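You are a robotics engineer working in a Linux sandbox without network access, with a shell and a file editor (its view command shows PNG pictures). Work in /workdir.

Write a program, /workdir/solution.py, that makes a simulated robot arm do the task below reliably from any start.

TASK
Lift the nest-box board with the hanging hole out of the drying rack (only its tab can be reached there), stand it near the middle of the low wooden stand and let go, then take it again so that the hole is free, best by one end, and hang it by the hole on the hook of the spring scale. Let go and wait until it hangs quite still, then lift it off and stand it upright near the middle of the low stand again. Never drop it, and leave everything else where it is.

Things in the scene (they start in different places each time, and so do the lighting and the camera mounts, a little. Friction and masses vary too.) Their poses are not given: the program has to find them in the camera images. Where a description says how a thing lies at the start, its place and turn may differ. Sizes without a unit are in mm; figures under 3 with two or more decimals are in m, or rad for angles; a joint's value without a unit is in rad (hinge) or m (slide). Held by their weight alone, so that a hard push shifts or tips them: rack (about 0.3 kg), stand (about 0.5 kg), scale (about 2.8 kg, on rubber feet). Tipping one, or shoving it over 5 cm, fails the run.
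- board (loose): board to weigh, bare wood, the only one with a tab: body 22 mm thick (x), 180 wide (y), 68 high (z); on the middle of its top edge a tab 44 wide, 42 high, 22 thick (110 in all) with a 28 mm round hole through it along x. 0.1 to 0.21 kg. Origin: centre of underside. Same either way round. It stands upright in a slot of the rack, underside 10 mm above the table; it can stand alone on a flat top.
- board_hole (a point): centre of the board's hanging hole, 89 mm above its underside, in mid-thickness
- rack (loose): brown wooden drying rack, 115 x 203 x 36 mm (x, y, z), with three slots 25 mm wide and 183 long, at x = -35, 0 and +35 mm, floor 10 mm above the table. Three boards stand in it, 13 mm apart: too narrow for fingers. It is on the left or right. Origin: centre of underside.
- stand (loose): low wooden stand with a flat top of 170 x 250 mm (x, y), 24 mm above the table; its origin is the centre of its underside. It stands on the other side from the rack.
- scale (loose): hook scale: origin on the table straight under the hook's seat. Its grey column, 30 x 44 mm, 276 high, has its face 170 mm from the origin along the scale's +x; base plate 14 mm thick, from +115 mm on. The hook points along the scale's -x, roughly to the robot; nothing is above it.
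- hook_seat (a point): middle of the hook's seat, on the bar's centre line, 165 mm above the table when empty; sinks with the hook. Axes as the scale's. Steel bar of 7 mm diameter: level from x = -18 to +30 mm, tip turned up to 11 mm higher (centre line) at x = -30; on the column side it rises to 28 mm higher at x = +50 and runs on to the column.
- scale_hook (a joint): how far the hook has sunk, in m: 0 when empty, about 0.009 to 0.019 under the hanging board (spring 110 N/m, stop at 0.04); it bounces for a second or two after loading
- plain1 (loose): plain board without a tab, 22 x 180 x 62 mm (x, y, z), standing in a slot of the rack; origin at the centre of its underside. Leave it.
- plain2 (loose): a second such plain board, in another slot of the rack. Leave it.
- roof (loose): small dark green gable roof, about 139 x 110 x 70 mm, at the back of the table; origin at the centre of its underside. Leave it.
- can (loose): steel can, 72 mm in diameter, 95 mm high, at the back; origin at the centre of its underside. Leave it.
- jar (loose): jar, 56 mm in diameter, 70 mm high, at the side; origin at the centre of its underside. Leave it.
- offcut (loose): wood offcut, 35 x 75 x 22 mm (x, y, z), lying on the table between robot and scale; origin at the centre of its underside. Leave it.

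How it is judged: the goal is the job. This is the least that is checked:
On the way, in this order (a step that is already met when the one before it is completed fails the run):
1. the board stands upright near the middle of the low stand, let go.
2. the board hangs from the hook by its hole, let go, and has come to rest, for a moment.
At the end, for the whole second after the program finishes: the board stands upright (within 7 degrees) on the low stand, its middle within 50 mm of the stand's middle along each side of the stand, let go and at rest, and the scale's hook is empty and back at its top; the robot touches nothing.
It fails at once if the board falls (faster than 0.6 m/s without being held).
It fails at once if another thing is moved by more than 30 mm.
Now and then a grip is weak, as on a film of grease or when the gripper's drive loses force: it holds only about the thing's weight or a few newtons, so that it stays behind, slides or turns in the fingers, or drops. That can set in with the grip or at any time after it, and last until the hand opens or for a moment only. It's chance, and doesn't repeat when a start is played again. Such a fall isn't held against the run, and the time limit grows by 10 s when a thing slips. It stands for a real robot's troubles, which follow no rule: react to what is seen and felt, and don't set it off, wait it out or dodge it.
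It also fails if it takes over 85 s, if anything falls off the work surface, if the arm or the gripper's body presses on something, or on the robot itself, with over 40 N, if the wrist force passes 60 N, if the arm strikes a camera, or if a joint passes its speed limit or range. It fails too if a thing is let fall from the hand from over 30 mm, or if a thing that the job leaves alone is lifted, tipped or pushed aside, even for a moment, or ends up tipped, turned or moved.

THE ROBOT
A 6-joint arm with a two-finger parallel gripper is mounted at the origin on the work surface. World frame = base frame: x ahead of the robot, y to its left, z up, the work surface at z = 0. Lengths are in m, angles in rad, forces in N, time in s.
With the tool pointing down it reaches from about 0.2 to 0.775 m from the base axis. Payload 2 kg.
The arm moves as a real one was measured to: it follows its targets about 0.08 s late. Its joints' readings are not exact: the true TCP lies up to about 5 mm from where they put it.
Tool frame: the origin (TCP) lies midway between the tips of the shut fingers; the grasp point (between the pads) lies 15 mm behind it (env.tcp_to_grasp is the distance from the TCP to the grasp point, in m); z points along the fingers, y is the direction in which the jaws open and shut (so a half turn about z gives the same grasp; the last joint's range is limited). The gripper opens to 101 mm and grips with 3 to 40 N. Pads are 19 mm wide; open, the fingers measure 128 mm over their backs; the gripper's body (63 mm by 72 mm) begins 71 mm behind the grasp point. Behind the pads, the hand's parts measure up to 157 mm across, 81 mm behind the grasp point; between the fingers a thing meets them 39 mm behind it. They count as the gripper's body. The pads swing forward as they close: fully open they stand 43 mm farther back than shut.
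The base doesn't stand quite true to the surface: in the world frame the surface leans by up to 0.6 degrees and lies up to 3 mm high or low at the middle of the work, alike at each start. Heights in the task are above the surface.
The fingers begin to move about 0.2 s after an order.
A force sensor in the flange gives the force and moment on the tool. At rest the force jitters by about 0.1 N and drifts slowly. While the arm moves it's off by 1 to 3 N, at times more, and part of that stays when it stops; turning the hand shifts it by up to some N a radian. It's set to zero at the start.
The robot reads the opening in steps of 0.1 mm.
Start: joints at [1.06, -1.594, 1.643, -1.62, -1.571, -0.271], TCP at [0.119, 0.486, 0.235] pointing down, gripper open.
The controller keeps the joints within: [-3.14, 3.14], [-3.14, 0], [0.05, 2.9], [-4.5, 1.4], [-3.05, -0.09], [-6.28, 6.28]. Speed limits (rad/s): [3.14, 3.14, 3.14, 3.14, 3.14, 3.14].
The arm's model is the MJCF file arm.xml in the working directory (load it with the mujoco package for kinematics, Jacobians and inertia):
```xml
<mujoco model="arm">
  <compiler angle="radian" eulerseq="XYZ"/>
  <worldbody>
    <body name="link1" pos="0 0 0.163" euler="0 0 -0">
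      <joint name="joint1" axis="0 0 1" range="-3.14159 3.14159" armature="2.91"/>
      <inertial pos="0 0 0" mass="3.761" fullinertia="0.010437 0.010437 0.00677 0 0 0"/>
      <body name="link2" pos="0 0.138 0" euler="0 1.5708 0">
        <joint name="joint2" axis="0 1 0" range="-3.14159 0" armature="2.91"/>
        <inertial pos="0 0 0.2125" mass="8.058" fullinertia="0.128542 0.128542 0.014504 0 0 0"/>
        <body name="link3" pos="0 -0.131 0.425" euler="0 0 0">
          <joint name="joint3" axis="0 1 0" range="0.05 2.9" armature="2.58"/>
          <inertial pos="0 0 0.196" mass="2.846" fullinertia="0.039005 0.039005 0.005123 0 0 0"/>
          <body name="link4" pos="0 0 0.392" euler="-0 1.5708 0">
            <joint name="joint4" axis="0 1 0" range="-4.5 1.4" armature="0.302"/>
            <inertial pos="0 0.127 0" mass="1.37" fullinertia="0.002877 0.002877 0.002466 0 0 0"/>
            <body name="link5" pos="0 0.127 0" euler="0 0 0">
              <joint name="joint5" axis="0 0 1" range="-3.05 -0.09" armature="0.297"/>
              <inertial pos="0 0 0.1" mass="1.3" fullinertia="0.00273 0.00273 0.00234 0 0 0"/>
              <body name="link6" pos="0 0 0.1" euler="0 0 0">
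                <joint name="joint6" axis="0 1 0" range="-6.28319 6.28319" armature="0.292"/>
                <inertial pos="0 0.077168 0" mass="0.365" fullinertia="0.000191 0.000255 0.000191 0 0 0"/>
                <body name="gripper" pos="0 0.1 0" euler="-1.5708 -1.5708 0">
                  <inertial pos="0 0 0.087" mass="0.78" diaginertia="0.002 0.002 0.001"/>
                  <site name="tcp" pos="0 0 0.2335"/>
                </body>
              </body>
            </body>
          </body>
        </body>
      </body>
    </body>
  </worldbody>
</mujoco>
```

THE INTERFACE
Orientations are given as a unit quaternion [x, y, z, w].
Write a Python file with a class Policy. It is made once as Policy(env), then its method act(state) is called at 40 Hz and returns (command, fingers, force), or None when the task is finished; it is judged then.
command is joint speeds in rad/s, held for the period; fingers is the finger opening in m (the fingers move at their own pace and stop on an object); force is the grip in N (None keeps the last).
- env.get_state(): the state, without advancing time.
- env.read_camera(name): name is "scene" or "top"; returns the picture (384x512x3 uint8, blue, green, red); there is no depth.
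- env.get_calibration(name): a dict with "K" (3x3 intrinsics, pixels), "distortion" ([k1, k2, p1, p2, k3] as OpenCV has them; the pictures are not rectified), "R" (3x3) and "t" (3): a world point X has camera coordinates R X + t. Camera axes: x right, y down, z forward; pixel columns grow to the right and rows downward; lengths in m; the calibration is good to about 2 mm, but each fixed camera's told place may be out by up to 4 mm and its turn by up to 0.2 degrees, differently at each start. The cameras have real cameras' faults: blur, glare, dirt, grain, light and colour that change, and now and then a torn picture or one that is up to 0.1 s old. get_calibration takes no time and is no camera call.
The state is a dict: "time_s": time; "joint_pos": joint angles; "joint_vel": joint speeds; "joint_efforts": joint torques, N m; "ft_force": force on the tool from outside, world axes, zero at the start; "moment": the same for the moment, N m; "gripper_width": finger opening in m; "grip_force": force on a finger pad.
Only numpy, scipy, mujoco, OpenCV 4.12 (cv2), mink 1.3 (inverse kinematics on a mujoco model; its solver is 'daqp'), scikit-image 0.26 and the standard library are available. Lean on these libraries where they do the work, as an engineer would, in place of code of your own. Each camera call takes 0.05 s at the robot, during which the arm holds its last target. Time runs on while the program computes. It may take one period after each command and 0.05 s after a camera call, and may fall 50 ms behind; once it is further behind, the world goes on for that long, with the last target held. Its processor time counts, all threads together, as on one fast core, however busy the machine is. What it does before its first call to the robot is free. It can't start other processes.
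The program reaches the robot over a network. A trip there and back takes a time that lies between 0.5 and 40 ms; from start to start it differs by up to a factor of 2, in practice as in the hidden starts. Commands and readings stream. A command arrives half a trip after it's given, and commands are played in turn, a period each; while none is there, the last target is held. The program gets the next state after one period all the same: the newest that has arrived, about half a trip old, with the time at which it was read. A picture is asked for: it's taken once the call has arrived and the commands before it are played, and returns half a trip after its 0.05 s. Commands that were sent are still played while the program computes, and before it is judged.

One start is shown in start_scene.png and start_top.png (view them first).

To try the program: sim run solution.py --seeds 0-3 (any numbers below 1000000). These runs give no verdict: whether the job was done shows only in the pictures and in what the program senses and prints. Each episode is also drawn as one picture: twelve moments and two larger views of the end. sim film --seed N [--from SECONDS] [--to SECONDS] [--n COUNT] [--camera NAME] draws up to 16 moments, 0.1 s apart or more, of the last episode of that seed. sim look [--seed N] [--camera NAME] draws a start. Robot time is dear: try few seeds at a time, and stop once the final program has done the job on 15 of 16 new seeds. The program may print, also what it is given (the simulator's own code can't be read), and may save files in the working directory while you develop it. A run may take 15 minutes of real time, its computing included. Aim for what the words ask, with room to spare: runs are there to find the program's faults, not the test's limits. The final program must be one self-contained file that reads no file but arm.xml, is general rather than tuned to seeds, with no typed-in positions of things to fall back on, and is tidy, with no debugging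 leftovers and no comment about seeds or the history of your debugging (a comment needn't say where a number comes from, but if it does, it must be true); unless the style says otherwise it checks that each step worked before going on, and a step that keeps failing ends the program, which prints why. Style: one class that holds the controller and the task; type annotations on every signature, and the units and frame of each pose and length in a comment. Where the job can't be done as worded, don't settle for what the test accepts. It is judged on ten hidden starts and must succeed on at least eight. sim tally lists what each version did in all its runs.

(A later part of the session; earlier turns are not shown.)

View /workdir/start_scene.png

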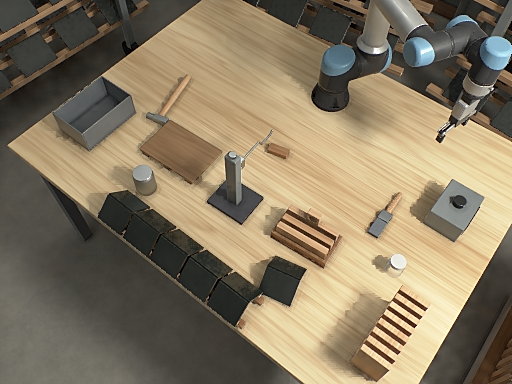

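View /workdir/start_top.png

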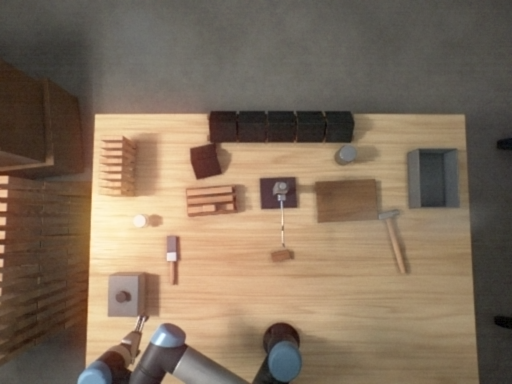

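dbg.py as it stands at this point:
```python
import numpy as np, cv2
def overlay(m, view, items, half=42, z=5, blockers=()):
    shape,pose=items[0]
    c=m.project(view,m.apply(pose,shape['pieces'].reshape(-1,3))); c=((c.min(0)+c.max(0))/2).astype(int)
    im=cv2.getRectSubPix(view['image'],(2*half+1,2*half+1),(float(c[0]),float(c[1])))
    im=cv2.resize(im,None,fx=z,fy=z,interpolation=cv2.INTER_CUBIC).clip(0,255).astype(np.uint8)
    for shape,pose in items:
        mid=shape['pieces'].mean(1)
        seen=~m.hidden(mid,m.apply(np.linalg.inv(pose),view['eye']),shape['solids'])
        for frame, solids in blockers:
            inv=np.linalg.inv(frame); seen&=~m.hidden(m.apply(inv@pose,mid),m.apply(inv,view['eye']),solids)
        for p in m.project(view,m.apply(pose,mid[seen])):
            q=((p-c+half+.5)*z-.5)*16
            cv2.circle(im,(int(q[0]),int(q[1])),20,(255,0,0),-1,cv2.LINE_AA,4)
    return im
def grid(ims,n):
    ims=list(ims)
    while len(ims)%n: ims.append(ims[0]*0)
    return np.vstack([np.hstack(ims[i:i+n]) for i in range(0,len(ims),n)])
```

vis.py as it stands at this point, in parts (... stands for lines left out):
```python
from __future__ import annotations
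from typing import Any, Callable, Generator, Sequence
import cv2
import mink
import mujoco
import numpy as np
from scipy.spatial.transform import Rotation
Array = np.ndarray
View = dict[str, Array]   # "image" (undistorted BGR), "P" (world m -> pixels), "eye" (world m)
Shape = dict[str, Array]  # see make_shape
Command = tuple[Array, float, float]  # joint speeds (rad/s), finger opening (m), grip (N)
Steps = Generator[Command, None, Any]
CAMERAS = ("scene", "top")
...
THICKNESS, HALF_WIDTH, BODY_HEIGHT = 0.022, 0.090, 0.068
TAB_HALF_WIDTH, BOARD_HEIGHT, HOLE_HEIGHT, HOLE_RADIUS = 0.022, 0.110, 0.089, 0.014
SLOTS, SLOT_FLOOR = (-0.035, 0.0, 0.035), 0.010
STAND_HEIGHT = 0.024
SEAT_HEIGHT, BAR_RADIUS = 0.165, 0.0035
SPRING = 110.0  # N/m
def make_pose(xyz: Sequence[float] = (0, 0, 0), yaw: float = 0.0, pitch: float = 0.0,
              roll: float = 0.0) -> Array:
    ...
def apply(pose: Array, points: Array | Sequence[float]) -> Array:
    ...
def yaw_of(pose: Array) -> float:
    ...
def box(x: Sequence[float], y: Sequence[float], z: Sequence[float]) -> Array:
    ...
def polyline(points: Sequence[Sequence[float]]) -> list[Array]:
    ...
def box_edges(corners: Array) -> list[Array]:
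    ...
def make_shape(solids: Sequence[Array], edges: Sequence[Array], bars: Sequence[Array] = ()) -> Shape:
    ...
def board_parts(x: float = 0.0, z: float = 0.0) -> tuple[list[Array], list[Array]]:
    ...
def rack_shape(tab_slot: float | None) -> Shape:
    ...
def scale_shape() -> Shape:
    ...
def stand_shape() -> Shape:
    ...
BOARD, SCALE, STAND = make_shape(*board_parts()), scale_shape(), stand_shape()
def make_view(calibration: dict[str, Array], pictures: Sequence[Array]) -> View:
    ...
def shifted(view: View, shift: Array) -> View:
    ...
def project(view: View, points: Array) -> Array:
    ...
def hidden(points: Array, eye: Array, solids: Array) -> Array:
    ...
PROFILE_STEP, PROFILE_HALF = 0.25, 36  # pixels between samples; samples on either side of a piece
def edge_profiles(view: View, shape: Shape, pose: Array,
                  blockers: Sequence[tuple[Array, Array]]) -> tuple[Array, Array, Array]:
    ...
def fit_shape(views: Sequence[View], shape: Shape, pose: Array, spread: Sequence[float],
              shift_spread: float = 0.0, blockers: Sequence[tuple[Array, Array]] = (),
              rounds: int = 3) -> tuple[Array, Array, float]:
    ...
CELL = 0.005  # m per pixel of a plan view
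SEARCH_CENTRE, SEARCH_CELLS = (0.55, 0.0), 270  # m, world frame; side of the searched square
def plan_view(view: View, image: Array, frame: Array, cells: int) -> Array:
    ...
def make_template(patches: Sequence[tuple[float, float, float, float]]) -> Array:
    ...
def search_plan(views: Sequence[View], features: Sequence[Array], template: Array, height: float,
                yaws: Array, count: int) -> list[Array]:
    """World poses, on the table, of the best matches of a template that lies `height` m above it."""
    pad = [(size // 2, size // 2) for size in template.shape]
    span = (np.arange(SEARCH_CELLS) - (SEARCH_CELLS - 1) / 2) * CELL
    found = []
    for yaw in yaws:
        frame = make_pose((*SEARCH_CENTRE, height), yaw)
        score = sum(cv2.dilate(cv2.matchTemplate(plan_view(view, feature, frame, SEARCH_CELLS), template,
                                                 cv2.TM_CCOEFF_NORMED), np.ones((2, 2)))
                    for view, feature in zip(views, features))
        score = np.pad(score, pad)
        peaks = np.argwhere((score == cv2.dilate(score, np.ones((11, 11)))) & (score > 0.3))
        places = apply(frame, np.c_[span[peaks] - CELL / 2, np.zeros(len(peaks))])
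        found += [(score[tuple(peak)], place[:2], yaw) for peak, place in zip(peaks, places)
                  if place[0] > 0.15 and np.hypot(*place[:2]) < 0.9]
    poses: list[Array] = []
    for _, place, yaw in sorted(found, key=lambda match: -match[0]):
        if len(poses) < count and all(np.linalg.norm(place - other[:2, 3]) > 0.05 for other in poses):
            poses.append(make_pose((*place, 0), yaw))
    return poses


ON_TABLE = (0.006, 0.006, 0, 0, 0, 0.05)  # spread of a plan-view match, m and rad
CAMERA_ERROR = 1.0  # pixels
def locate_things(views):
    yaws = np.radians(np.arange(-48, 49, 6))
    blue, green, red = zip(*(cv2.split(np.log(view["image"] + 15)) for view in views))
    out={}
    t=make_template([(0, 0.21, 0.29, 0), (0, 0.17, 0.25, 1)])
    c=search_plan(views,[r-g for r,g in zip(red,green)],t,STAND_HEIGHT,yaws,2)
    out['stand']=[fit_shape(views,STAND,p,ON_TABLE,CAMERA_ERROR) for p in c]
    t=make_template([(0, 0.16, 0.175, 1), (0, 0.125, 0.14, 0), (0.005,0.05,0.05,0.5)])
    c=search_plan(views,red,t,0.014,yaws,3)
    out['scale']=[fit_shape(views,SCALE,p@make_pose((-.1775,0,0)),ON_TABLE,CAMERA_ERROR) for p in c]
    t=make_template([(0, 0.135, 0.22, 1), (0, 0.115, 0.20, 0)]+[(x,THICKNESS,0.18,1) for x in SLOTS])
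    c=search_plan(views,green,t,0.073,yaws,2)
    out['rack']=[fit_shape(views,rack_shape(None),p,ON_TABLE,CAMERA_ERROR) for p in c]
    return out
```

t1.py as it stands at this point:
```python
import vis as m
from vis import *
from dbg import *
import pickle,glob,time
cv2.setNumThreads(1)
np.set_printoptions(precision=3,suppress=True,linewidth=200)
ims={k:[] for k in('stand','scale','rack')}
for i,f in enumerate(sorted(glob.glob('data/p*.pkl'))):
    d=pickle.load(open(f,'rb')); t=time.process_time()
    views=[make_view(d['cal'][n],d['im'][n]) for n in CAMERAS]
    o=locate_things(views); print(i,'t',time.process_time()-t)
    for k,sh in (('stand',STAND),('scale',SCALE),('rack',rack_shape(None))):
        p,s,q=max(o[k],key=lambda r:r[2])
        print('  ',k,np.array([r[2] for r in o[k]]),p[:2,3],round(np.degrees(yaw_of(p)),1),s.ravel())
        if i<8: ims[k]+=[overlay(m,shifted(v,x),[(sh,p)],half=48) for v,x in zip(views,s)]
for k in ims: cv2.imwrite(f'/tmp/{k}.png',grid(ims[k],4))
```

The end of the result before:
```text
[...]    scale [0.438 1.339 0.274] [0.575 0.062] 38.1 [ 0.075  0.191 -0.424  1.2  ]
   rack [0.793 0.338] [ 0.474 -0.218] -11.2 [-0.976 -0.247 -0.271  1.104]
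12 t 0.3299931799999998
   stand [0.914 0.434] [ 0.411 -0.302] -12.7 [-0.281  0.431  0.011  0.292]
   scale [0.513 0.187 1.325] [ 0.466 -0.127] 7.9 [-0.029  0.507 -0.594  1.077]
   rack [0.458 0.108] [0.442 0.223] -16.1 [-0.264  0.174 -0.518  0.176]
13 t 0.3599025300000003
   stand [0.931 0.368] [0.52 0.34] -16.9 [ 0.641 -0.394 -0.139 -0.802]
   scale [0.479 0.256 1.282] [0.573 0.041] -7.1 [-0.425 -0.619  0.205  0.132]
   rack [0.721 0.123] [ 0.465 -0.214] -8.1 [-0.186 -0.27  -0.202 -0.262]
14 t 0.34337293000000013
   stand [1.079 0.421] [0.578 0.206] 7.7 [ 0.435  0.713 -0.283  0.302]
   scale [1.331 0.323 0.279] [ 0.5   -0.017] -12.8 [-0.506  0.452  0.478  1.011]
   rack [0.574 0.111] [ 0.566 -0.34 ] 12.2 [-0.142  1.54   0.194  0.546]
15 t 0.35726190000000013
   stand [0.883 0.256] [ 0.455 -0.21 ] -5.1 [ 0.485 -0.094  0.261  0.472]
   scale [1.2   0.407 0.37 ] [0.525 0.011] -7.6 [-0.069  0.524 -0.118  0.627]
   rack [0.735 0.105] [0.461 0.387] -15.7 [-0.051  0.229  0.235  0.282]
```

```bash
cd /workdir; python - <<'E'
s=open('vis.py').read()
s=s.replace('''    poses: list[Array] = []
    for _, place, yaw in sorted(found, key=lambda match: -match[0]):
        if len(poses) < count and all(np.linalg.norm(place - other[:2, 3]) > 0.05 for other in poses):
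            poses.append(make_pose((*place, 0), yaw))
    return poses
''','''    matches: list[tuple[float, Array]] = []
    for score, place, yaw in sorted(found, key=lambda match: -match[0]):
        if len(matches) < count and all(np.linalg.norm(place - other[:2, 3]) > 0.05 for _, other in matches):
            matches.append((float(score) / len(views), make_pose((*place, 0), yaw)))
    return matches
''').replace("yaws: Array, count: int) -> list[Array]:","yaws: Array, count: int) -> list[tuple[float, Array]]:")
s=s.replace("CAMERA_ERROR) for p in c]","CAMERA_ERROR)+(sc,) for sc,p in c]")
s=s.replace("c=search_plan(views,red,t,0.014,yaws,3)","c=search_plan(views,[r-.7*b for r,b in zip(red,blue)],t,0.014,yaws,5)").replace(", (0.005,0.05,0.05,0.5)","")
open('vis.py','w').write(s)
s=open('t1.py').read()
s=s.replace("p,s,q=max(o[k],key=lambda r:r[2])","p,s,q,_=max(o[k],key=lambda r:r[2]*r[3]**2)").replace("np.array([r[2] for r in o[k]]),","np.array([r[2] for r in o[k]]),np.array([r[3] for r in o[k]]),").replace(",s.ravel())",")")
open('t1.py','w').write(s)
E
OMP_NUM_THREADS=1 python t1.py | sort -k1,1 -s
```

View /tmp/scale.png

View /tmp/rack.png

```text
   rack [0.527 0.545] [0.485 0.376] [0.499 0.369] 10.2
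   rack [0.737 0.132] [0.483 0.288] [ 0.476 -0.28 ] 13.2
   rack [0.927 0.112] [0.495 0.356] [0.585 0.292] -13.9
   rack [0.625 0.489] [0.478 0.325] [0.555 0.349] -14.0
   rack [0.752 0.346] [0.51  0.363] [ 0.486 -0.358] 3.1
   rack [0.657 0.337] [0.495 0.332] [ 0.424 -0.316] -7.4
   rack [0.904 0.43 ] [0.471 0.349] [0.572 0.171] -3.9
   rack [0.729 0.32 ] [0.495 0.319] [ 0.428 -0.337] -9.4
   rack [0.975 0.146] [0.501 0.328] [0.403 0.282] 6.3
   rack [0.981 0.286] [0.517 0.345] [0.526 0.245] 9.8
   rack [0.823 0.367] [0.5   0.338] [0.602 0.334] -12.2
   rack [0.793 0.338] [0.558 0.291] [ 0.474 -0.218] -11.2
   rack [0.458 0.108] [0.416 0.38 ] [0.442 0.223] -16.1
   rack [0.721 0.123] [0.474 0.342] [ 0.465 -0.214] -8.1
   rack [0.574 0.111] [0.517 0.302] [ 0.566 -0.34 ] 12.2
   rack [0.735 0.105] [0.457 0.34 ] [0.461 0.387] -15.7
   scale [1.379 0.449 0.363 0.297 0.295] [0.783 0.68  0.582 0.532 0.526] [0.493 0.079] 19.1
   scale [1.446 0.398 0.162 0.314 0.102] [0.763 0.58  0.569 0.564 0.544] [ 0.491 -0.014] -1.2
   scale [1.392 0.398 0.371 0.224 0.157] [0.766 0.68  0.606 0.558 0.543] [0.536 0.004] -6.2
   scale [1.491 0.398 0.445 0.227 0.428] [0.786 0.719 0.606 0.576 0.531] [0.457 0.009] 13.1
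   scale [1.621 0.338 0.306 0.428 0.203] [0.738 0.608 0.588 0.558 0.539] [ 0.433 -0.055] -17.7
   scale [1.228 0.4   0.262 0.365 0.378] [0.766 0.746 0.58  0.533 0.504] [ 0.505 -0.058] -12.0
   scale [1.28  0.28  0.369 0.251 0.247] [0.747 0.678 0.527 0.465 0.445] [ 0.547 -0.056] -6.5
   scale [1.401 0.427 0.317 0.259 0.433] [0.776 0.733 0.606 0.563 0.549] [0.523 0.041] 15.4
   scale [1.466 0.449 0.319 0.523 0.292] [0.781 0.624 0.598 0.496 0.477] [0.554 0.01 ] -5.3
   scale [1.646 0.481 0.258 0.411 0.23 ] [0.742 0.73  0.631 0.609 0.482] [0.437 0.003] -10.7
   scale [1.586 0.317 0.224 0.314 0.078] [0.758 0.596 0.537 0.534 0.505] [0.481 0.156] -16.9
   scale [1.335 0.439 0.362 0.417 0.391] [0.765 0.738 0.588 0.52  0.52 ] [0.575 0.061] 38.1
   scale [0.515 1.332 0.213 0.341 0.214] [0.742 0.717 0.58  0.566 0.532] [ 0.466 -0.123] 7.8
   scale [0.479 1.284 0.345 0.338 0.249] [0.766 0.628 0.584 0.532 0.493] [0.572 0.039] -7.3
   scale [1.331 0.264 0.235 0.341 0.317] [0.76  0.589 0.525 0.497 0.455] [ 0.5   -0.017] -12.8
   scale [1.2   0.407 0.278 0.19  0.486] [0.778 0.697 0.613 0.553 0.509] [0.525 0.011] -7.6
   stand [0.847 0.531] [0.889 0.604] [ 0.501 -0.22 ] 11.9
   stand [1.127 0.547] [0.771 0.604] [0.456 0.244] 2.2
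   stand [0.825 0.452] [0.757 0.518] [ 0.607 -0.239] -15.0
   stand [0.934 0.44 ] [0.912 0.561] [ 0.498 -0.214] -10.7
   stand [1.09  0.735] [0.81  0.549] [0.485 0.189] -11.5
   stand [1.062 0.59 ] [0.869 0.509] [0.477 0.265] -15.4
   stand [0.715 0.813] [0.805 0.445] [ 0.605 -0.367] -5.1
   stand [1.098 0.766] [0.868 0.566] [0.449 0.219] 11.0
   stand [1.04  0.664] [0.892 0.582] [ 0.441 -0.271] -14.6
   stand [0.881 0.524] [0.881 0.507] [ 0.563 -0.352] -4.7
   stand [0.933 0.445] [0.898 0.538] [ 0.571 -0.229] 11.3
   stand [0.791 0.361] [0.901 0.514] [0.469 0.38 ] -12.7
   stand [0.914 0.434] [0.814 0.602] [ 0.411 -0.302] -12.7
   stand [0.931 0.368] [0.724 0.462] [0.52 0.34] -16.9
   stand [1.079 0.421] [0.883 0.569] [0.578 0.206] 7.7
   stand [0.883 0.256] [0.846 0.536] [ 0.455 -0.21 ] -5.1
0 t 0.39110149000000005
1 t 0.42841909999999994
10 t 0.41128250000000044
11 t 0.4194133999999998
12 t 0.40199169999999995
13 t 0.42275368000000046
14 t 0.40696822000000044
15 t 0.42733051899999985
2 t 0.4330581600000001
3 t 0.4172658600000001
4 t 0.4296375000000001
5 t 0.44147143
6 t 0.4365088690000003
7 t 0.41534524000000017
8 t 0.41836888000000005
9 t 0.38922542999999976
```

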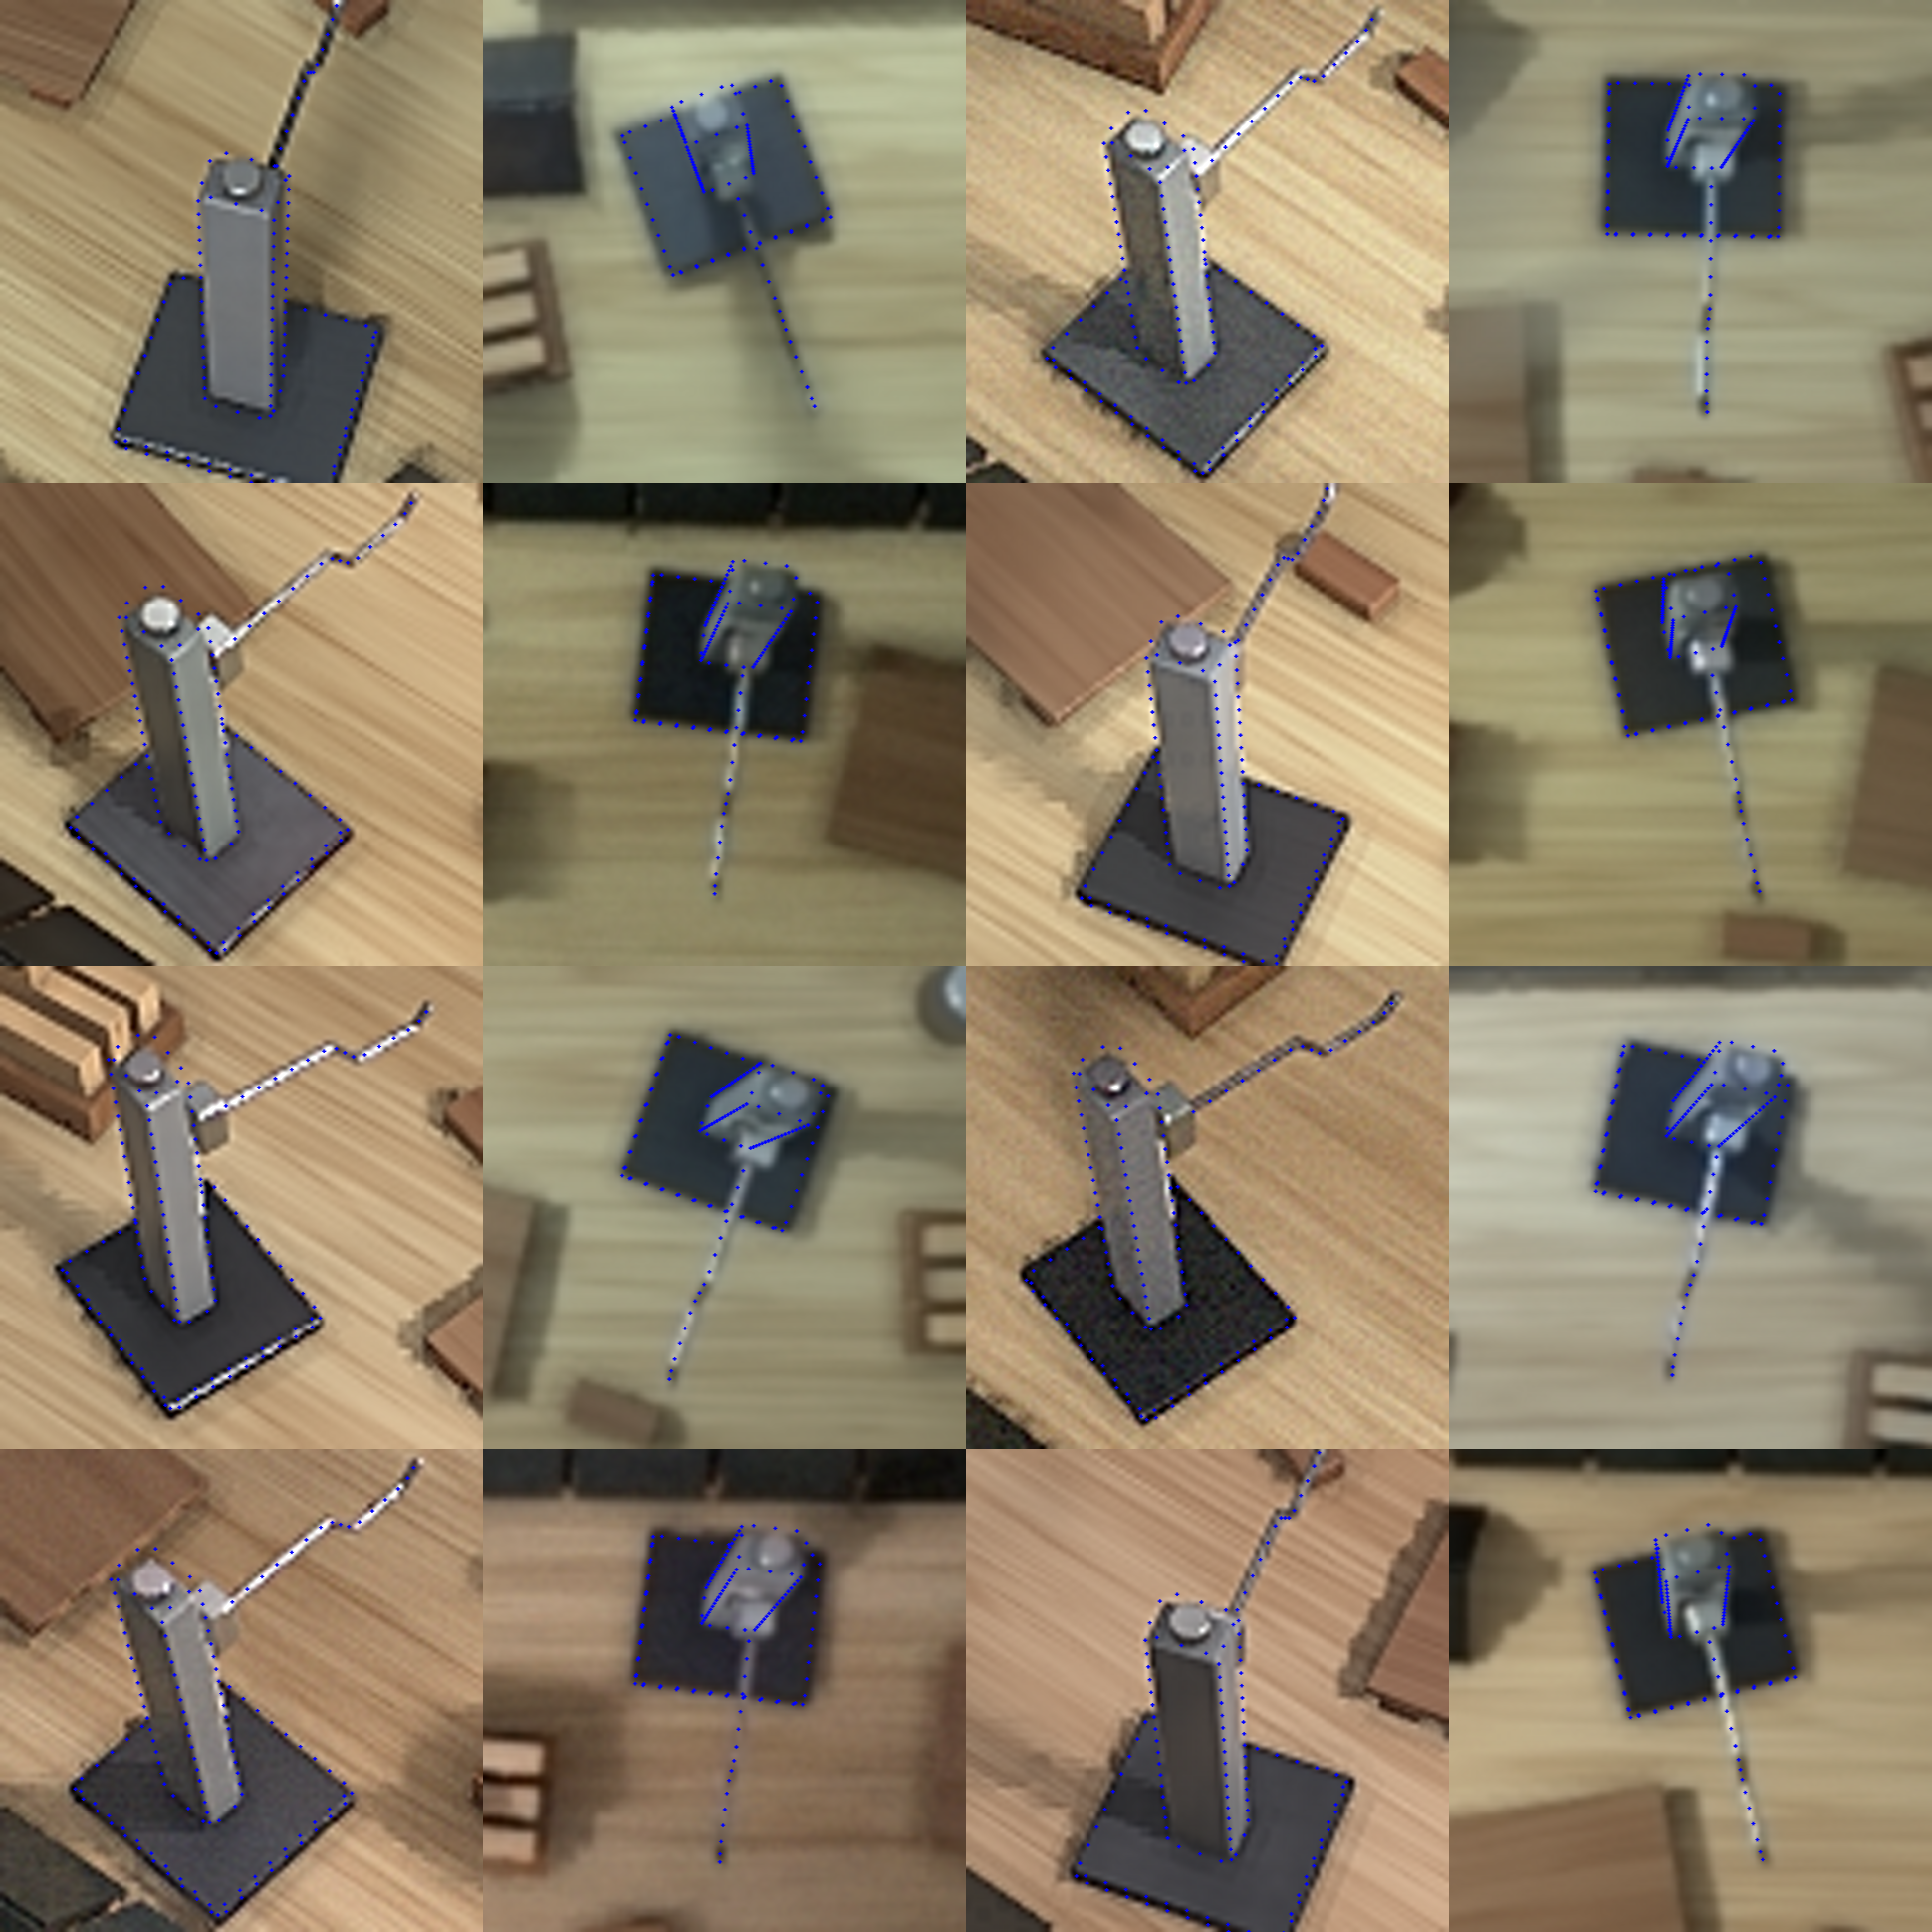

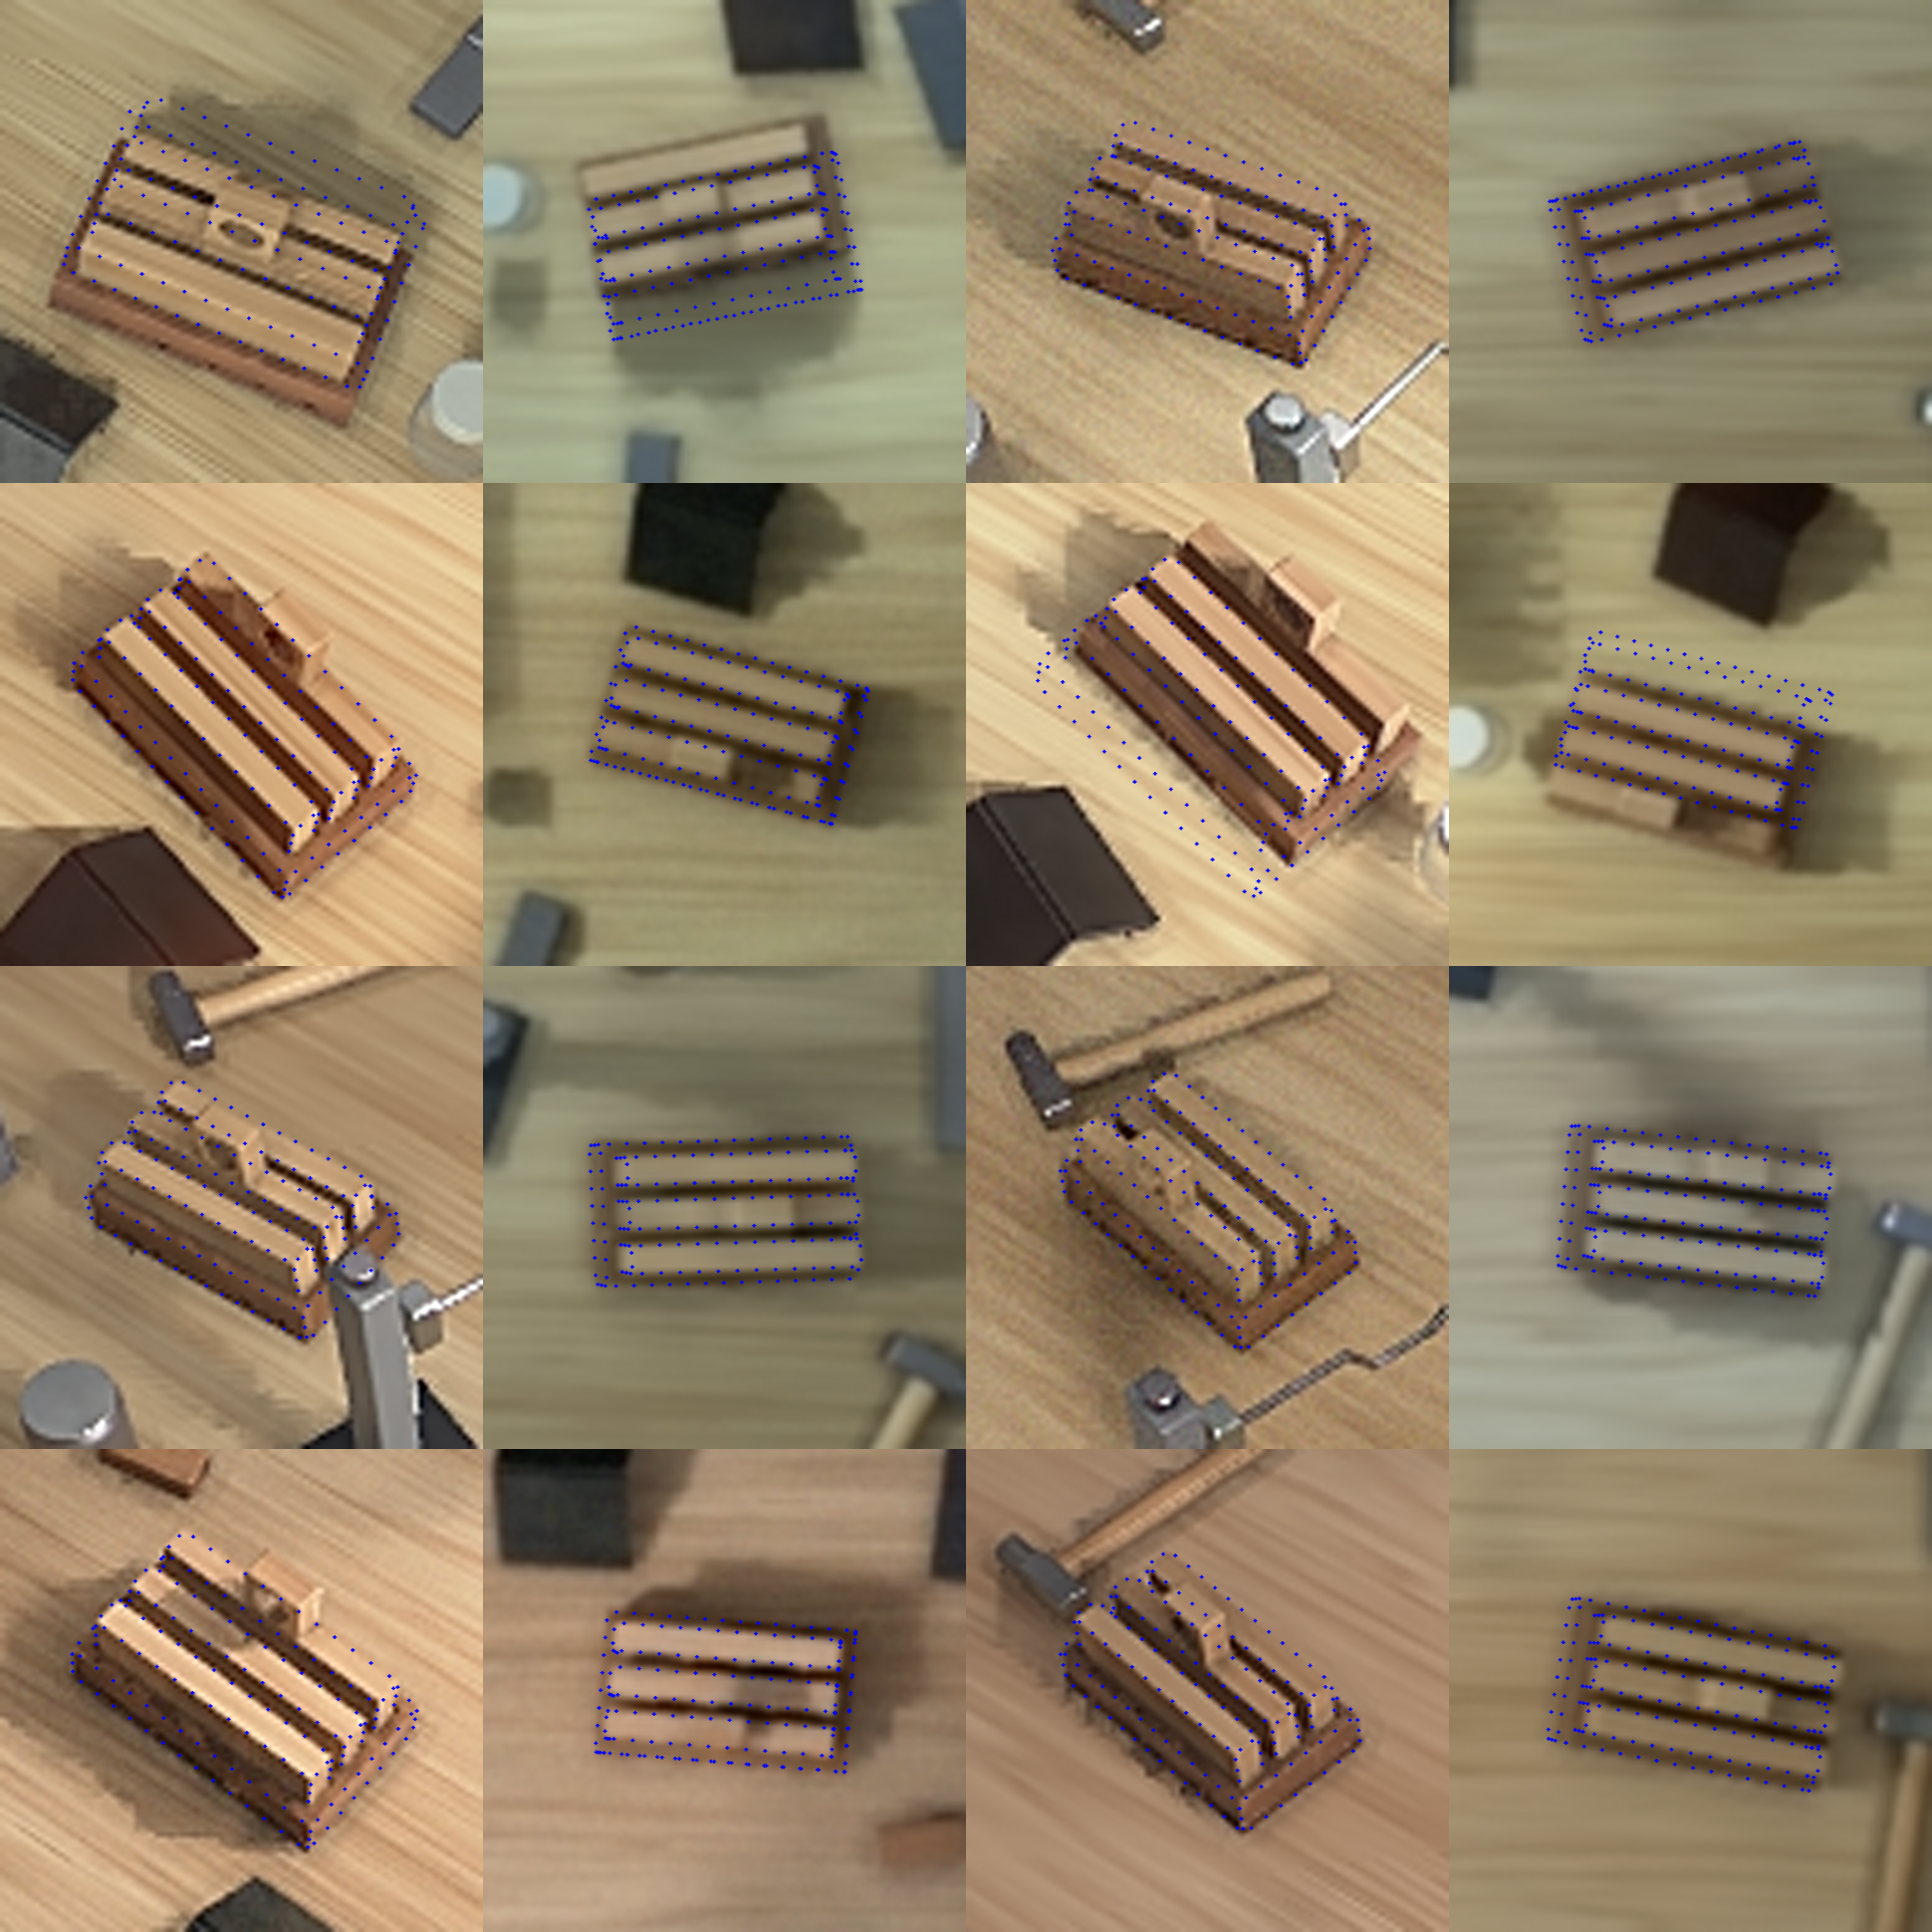

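```bash
cd /workdir; cat > t2.py <<'E'
import vis as m
from vis import *
from dbg import *
import pickle,glob,time
cv2.setNumThreads(1)
np.set_printoptions(precision=3,suppress=True,linewidth=200)
ims=[];D=[]
for i,f in enumerate(sorted(glob.glob('data/p*.pkl'))):
    d=pickle.load(open(f,'rb')); t=time.process_time()
    views=[make_view(d['cal'][n],d['im'][n][:3]) for n in CAMERAS]
    o=locate_things(views)
    D.append((views,max(o['scale'],key=lambda r:r[2])[0]))
    p=o['rack'][0][0]
    r=[fit_shape(views,rack_shape(None),p@make_pose((x,0,0)),ON_TABLE,1) for x in SLOTS]
    p=max(r,key=lambda r:r[2])[0]
    r2=[fit_shape(views,rack_shape(x),p,(.003,.003,0,0,0,.02),1) for x in SLOTS]
    k=np.argmax([x[2] for x in r2]); p,s,q=r2[k]
    print(i,np.array([x[2] for x in r]),np.array([x[2] for x in r2]),k,s.ravel())
    ims+=[overlay(m,shifted(views[0],s[0]),[(rack_shape(SLOTS[k]),p)],half=45)]
cv2.imwrite('/tmp/rack.png',grid(ims,4))
def sh(x1=.24,w=.07,top=.276,z0=.003):
    plate = box((0.115, x1), (-w, w), (z0, 0.014))
    column = box((0.170, 0.200), (-0.022, 0.022), (0.014, top))
    hook = [(x, 0, SEAT_HEIGHT + z) for x, z in ((-0.030, 0.011), (-0.018, 0), (0.030, 0), (0.050, 0.028), (0.140, 0.028))]
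    return make_shape([plate, column], box_edges(plate) + box_edges(column), polyline(hook))
for k,vals in dict(x1=(.235,.24,.2425,.245,.25),w=(.068,.07,.072,.075),top=(.255,.26,.265,.27,.276),z0=(0,.003,.006)).items():
    print(k,[(v,round(np.mean([fit_shape(vs,sh(**{k:v}),p,(.003,.003,0,0,0,.02),1)[2] for vs,p in D]),3)) for v in vals])
R=[]
for vs,p in D:
    p2,s,q=fit_shape(vs,sh(top=.265),p,(.003,.003,0,.01,.01,.02),1); R.append(p2[:2,2])
print('lean',np.degrees(np.mean(R,0)),np.degrees(np.std(R,0)))
E
OMP_NUM_THREADS=1 python t2.py
```

View /tmp/rack.png

```text
0 [0.495 0.525 0.805] [0.7   0.858 0.714] 1 [-0.366  0.708 -0.785  0.52 ]
1 [0.452 0.724 0.398] [0.584 0.579 0.786] 2 [ 0.118 -0.782 -0.146 -1.364]
2 [0.53  0.93  0.708] [0.909 0.77  0.743] 0 [ 0.833  0.174  0.658 -0.665]
3 [0.86  0.632 0.415] [0.872 0.699 0.672] 0 [ 0.131 -0.247  0.204 -0.26 ]
4 [0.433 0.756 0.447] [0.631 0.779 0.61 ] 1 [-0.055  0.871 -0.549  0.242]
5 [0.463 0.653 0.414] [0.535 0.536 0.681] 2 [-1.044 -0.113 -0.873  0.429]
6 [0.529 0.903 0.735] [0.9   0.765 0.752] 0 [0.094 0.428 0.135 1.297]
7 [0.387 0.724 0.517] [0.629 0.741 0.599] 1 [ 0.314 -0.245  0.39  -0.386]
8 [0.62  0.972 0.635] [0.814 1.01  0.822] 1 [ 0.459 -0.249 -0.007 -1.039]
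9 [0.516 0.971 0.664] [1.007 0.81  0.776] 0 [-0.26   0.487 -0.33   0.774]
10 [0.526 0.82  0.651] [0.808 0.686 0.667] 0 [0.233 0.482 0.155 0.278]
11 [0.417 0.788 0.579] [0.759 0.661 0.633] 0 [-1.104  0.133 -0.73   0.637]
12 [0.091 0.107 0.184] [0.135 0.154 0.162] 2 [ 0.088  0.756  0.196 -0.049]
13 [0.404 0.719 0.452] [0.603 0.719 0.588] 1 [-0.139 -0.067 -0.288 -0.29 ]
14 [0.455 0.566 0.377] [0.486 0.463 0.634] 2 [-0.357  1.12   0.386  0.785]
15 [0.493 0.733 0.493] [0.761 0.61  0.599] 0 [0.182 0.268 0.159 0.287]
x1 [(0.235, np.float64(1.318)), (0.24, np.float64(1.397)), (0.2425, np.float64(1.427)), (0.245, np.float64(1.443)), (0.25, np.float64(1.373))]
w [(0.068, np.float64(1.322)), (0.07, np.float64(1.397)), (0.072, np.float64(1.463)), (0.075, np.float64(1.516))]
top [(0.255, np.float64(1.431)), (0.26, np.float64(1.441)), (0.265, np.float64(1.435)), (0.27, np.float64(1.418)), (0.276, np.float64(1.397))]
z0 [(0, np.float64(1.402)), (0.003, np.float64(1.397)), (0.006, np.float64(1.378))]
lean [-0.064 -0.275] [0.304 0.422]
```

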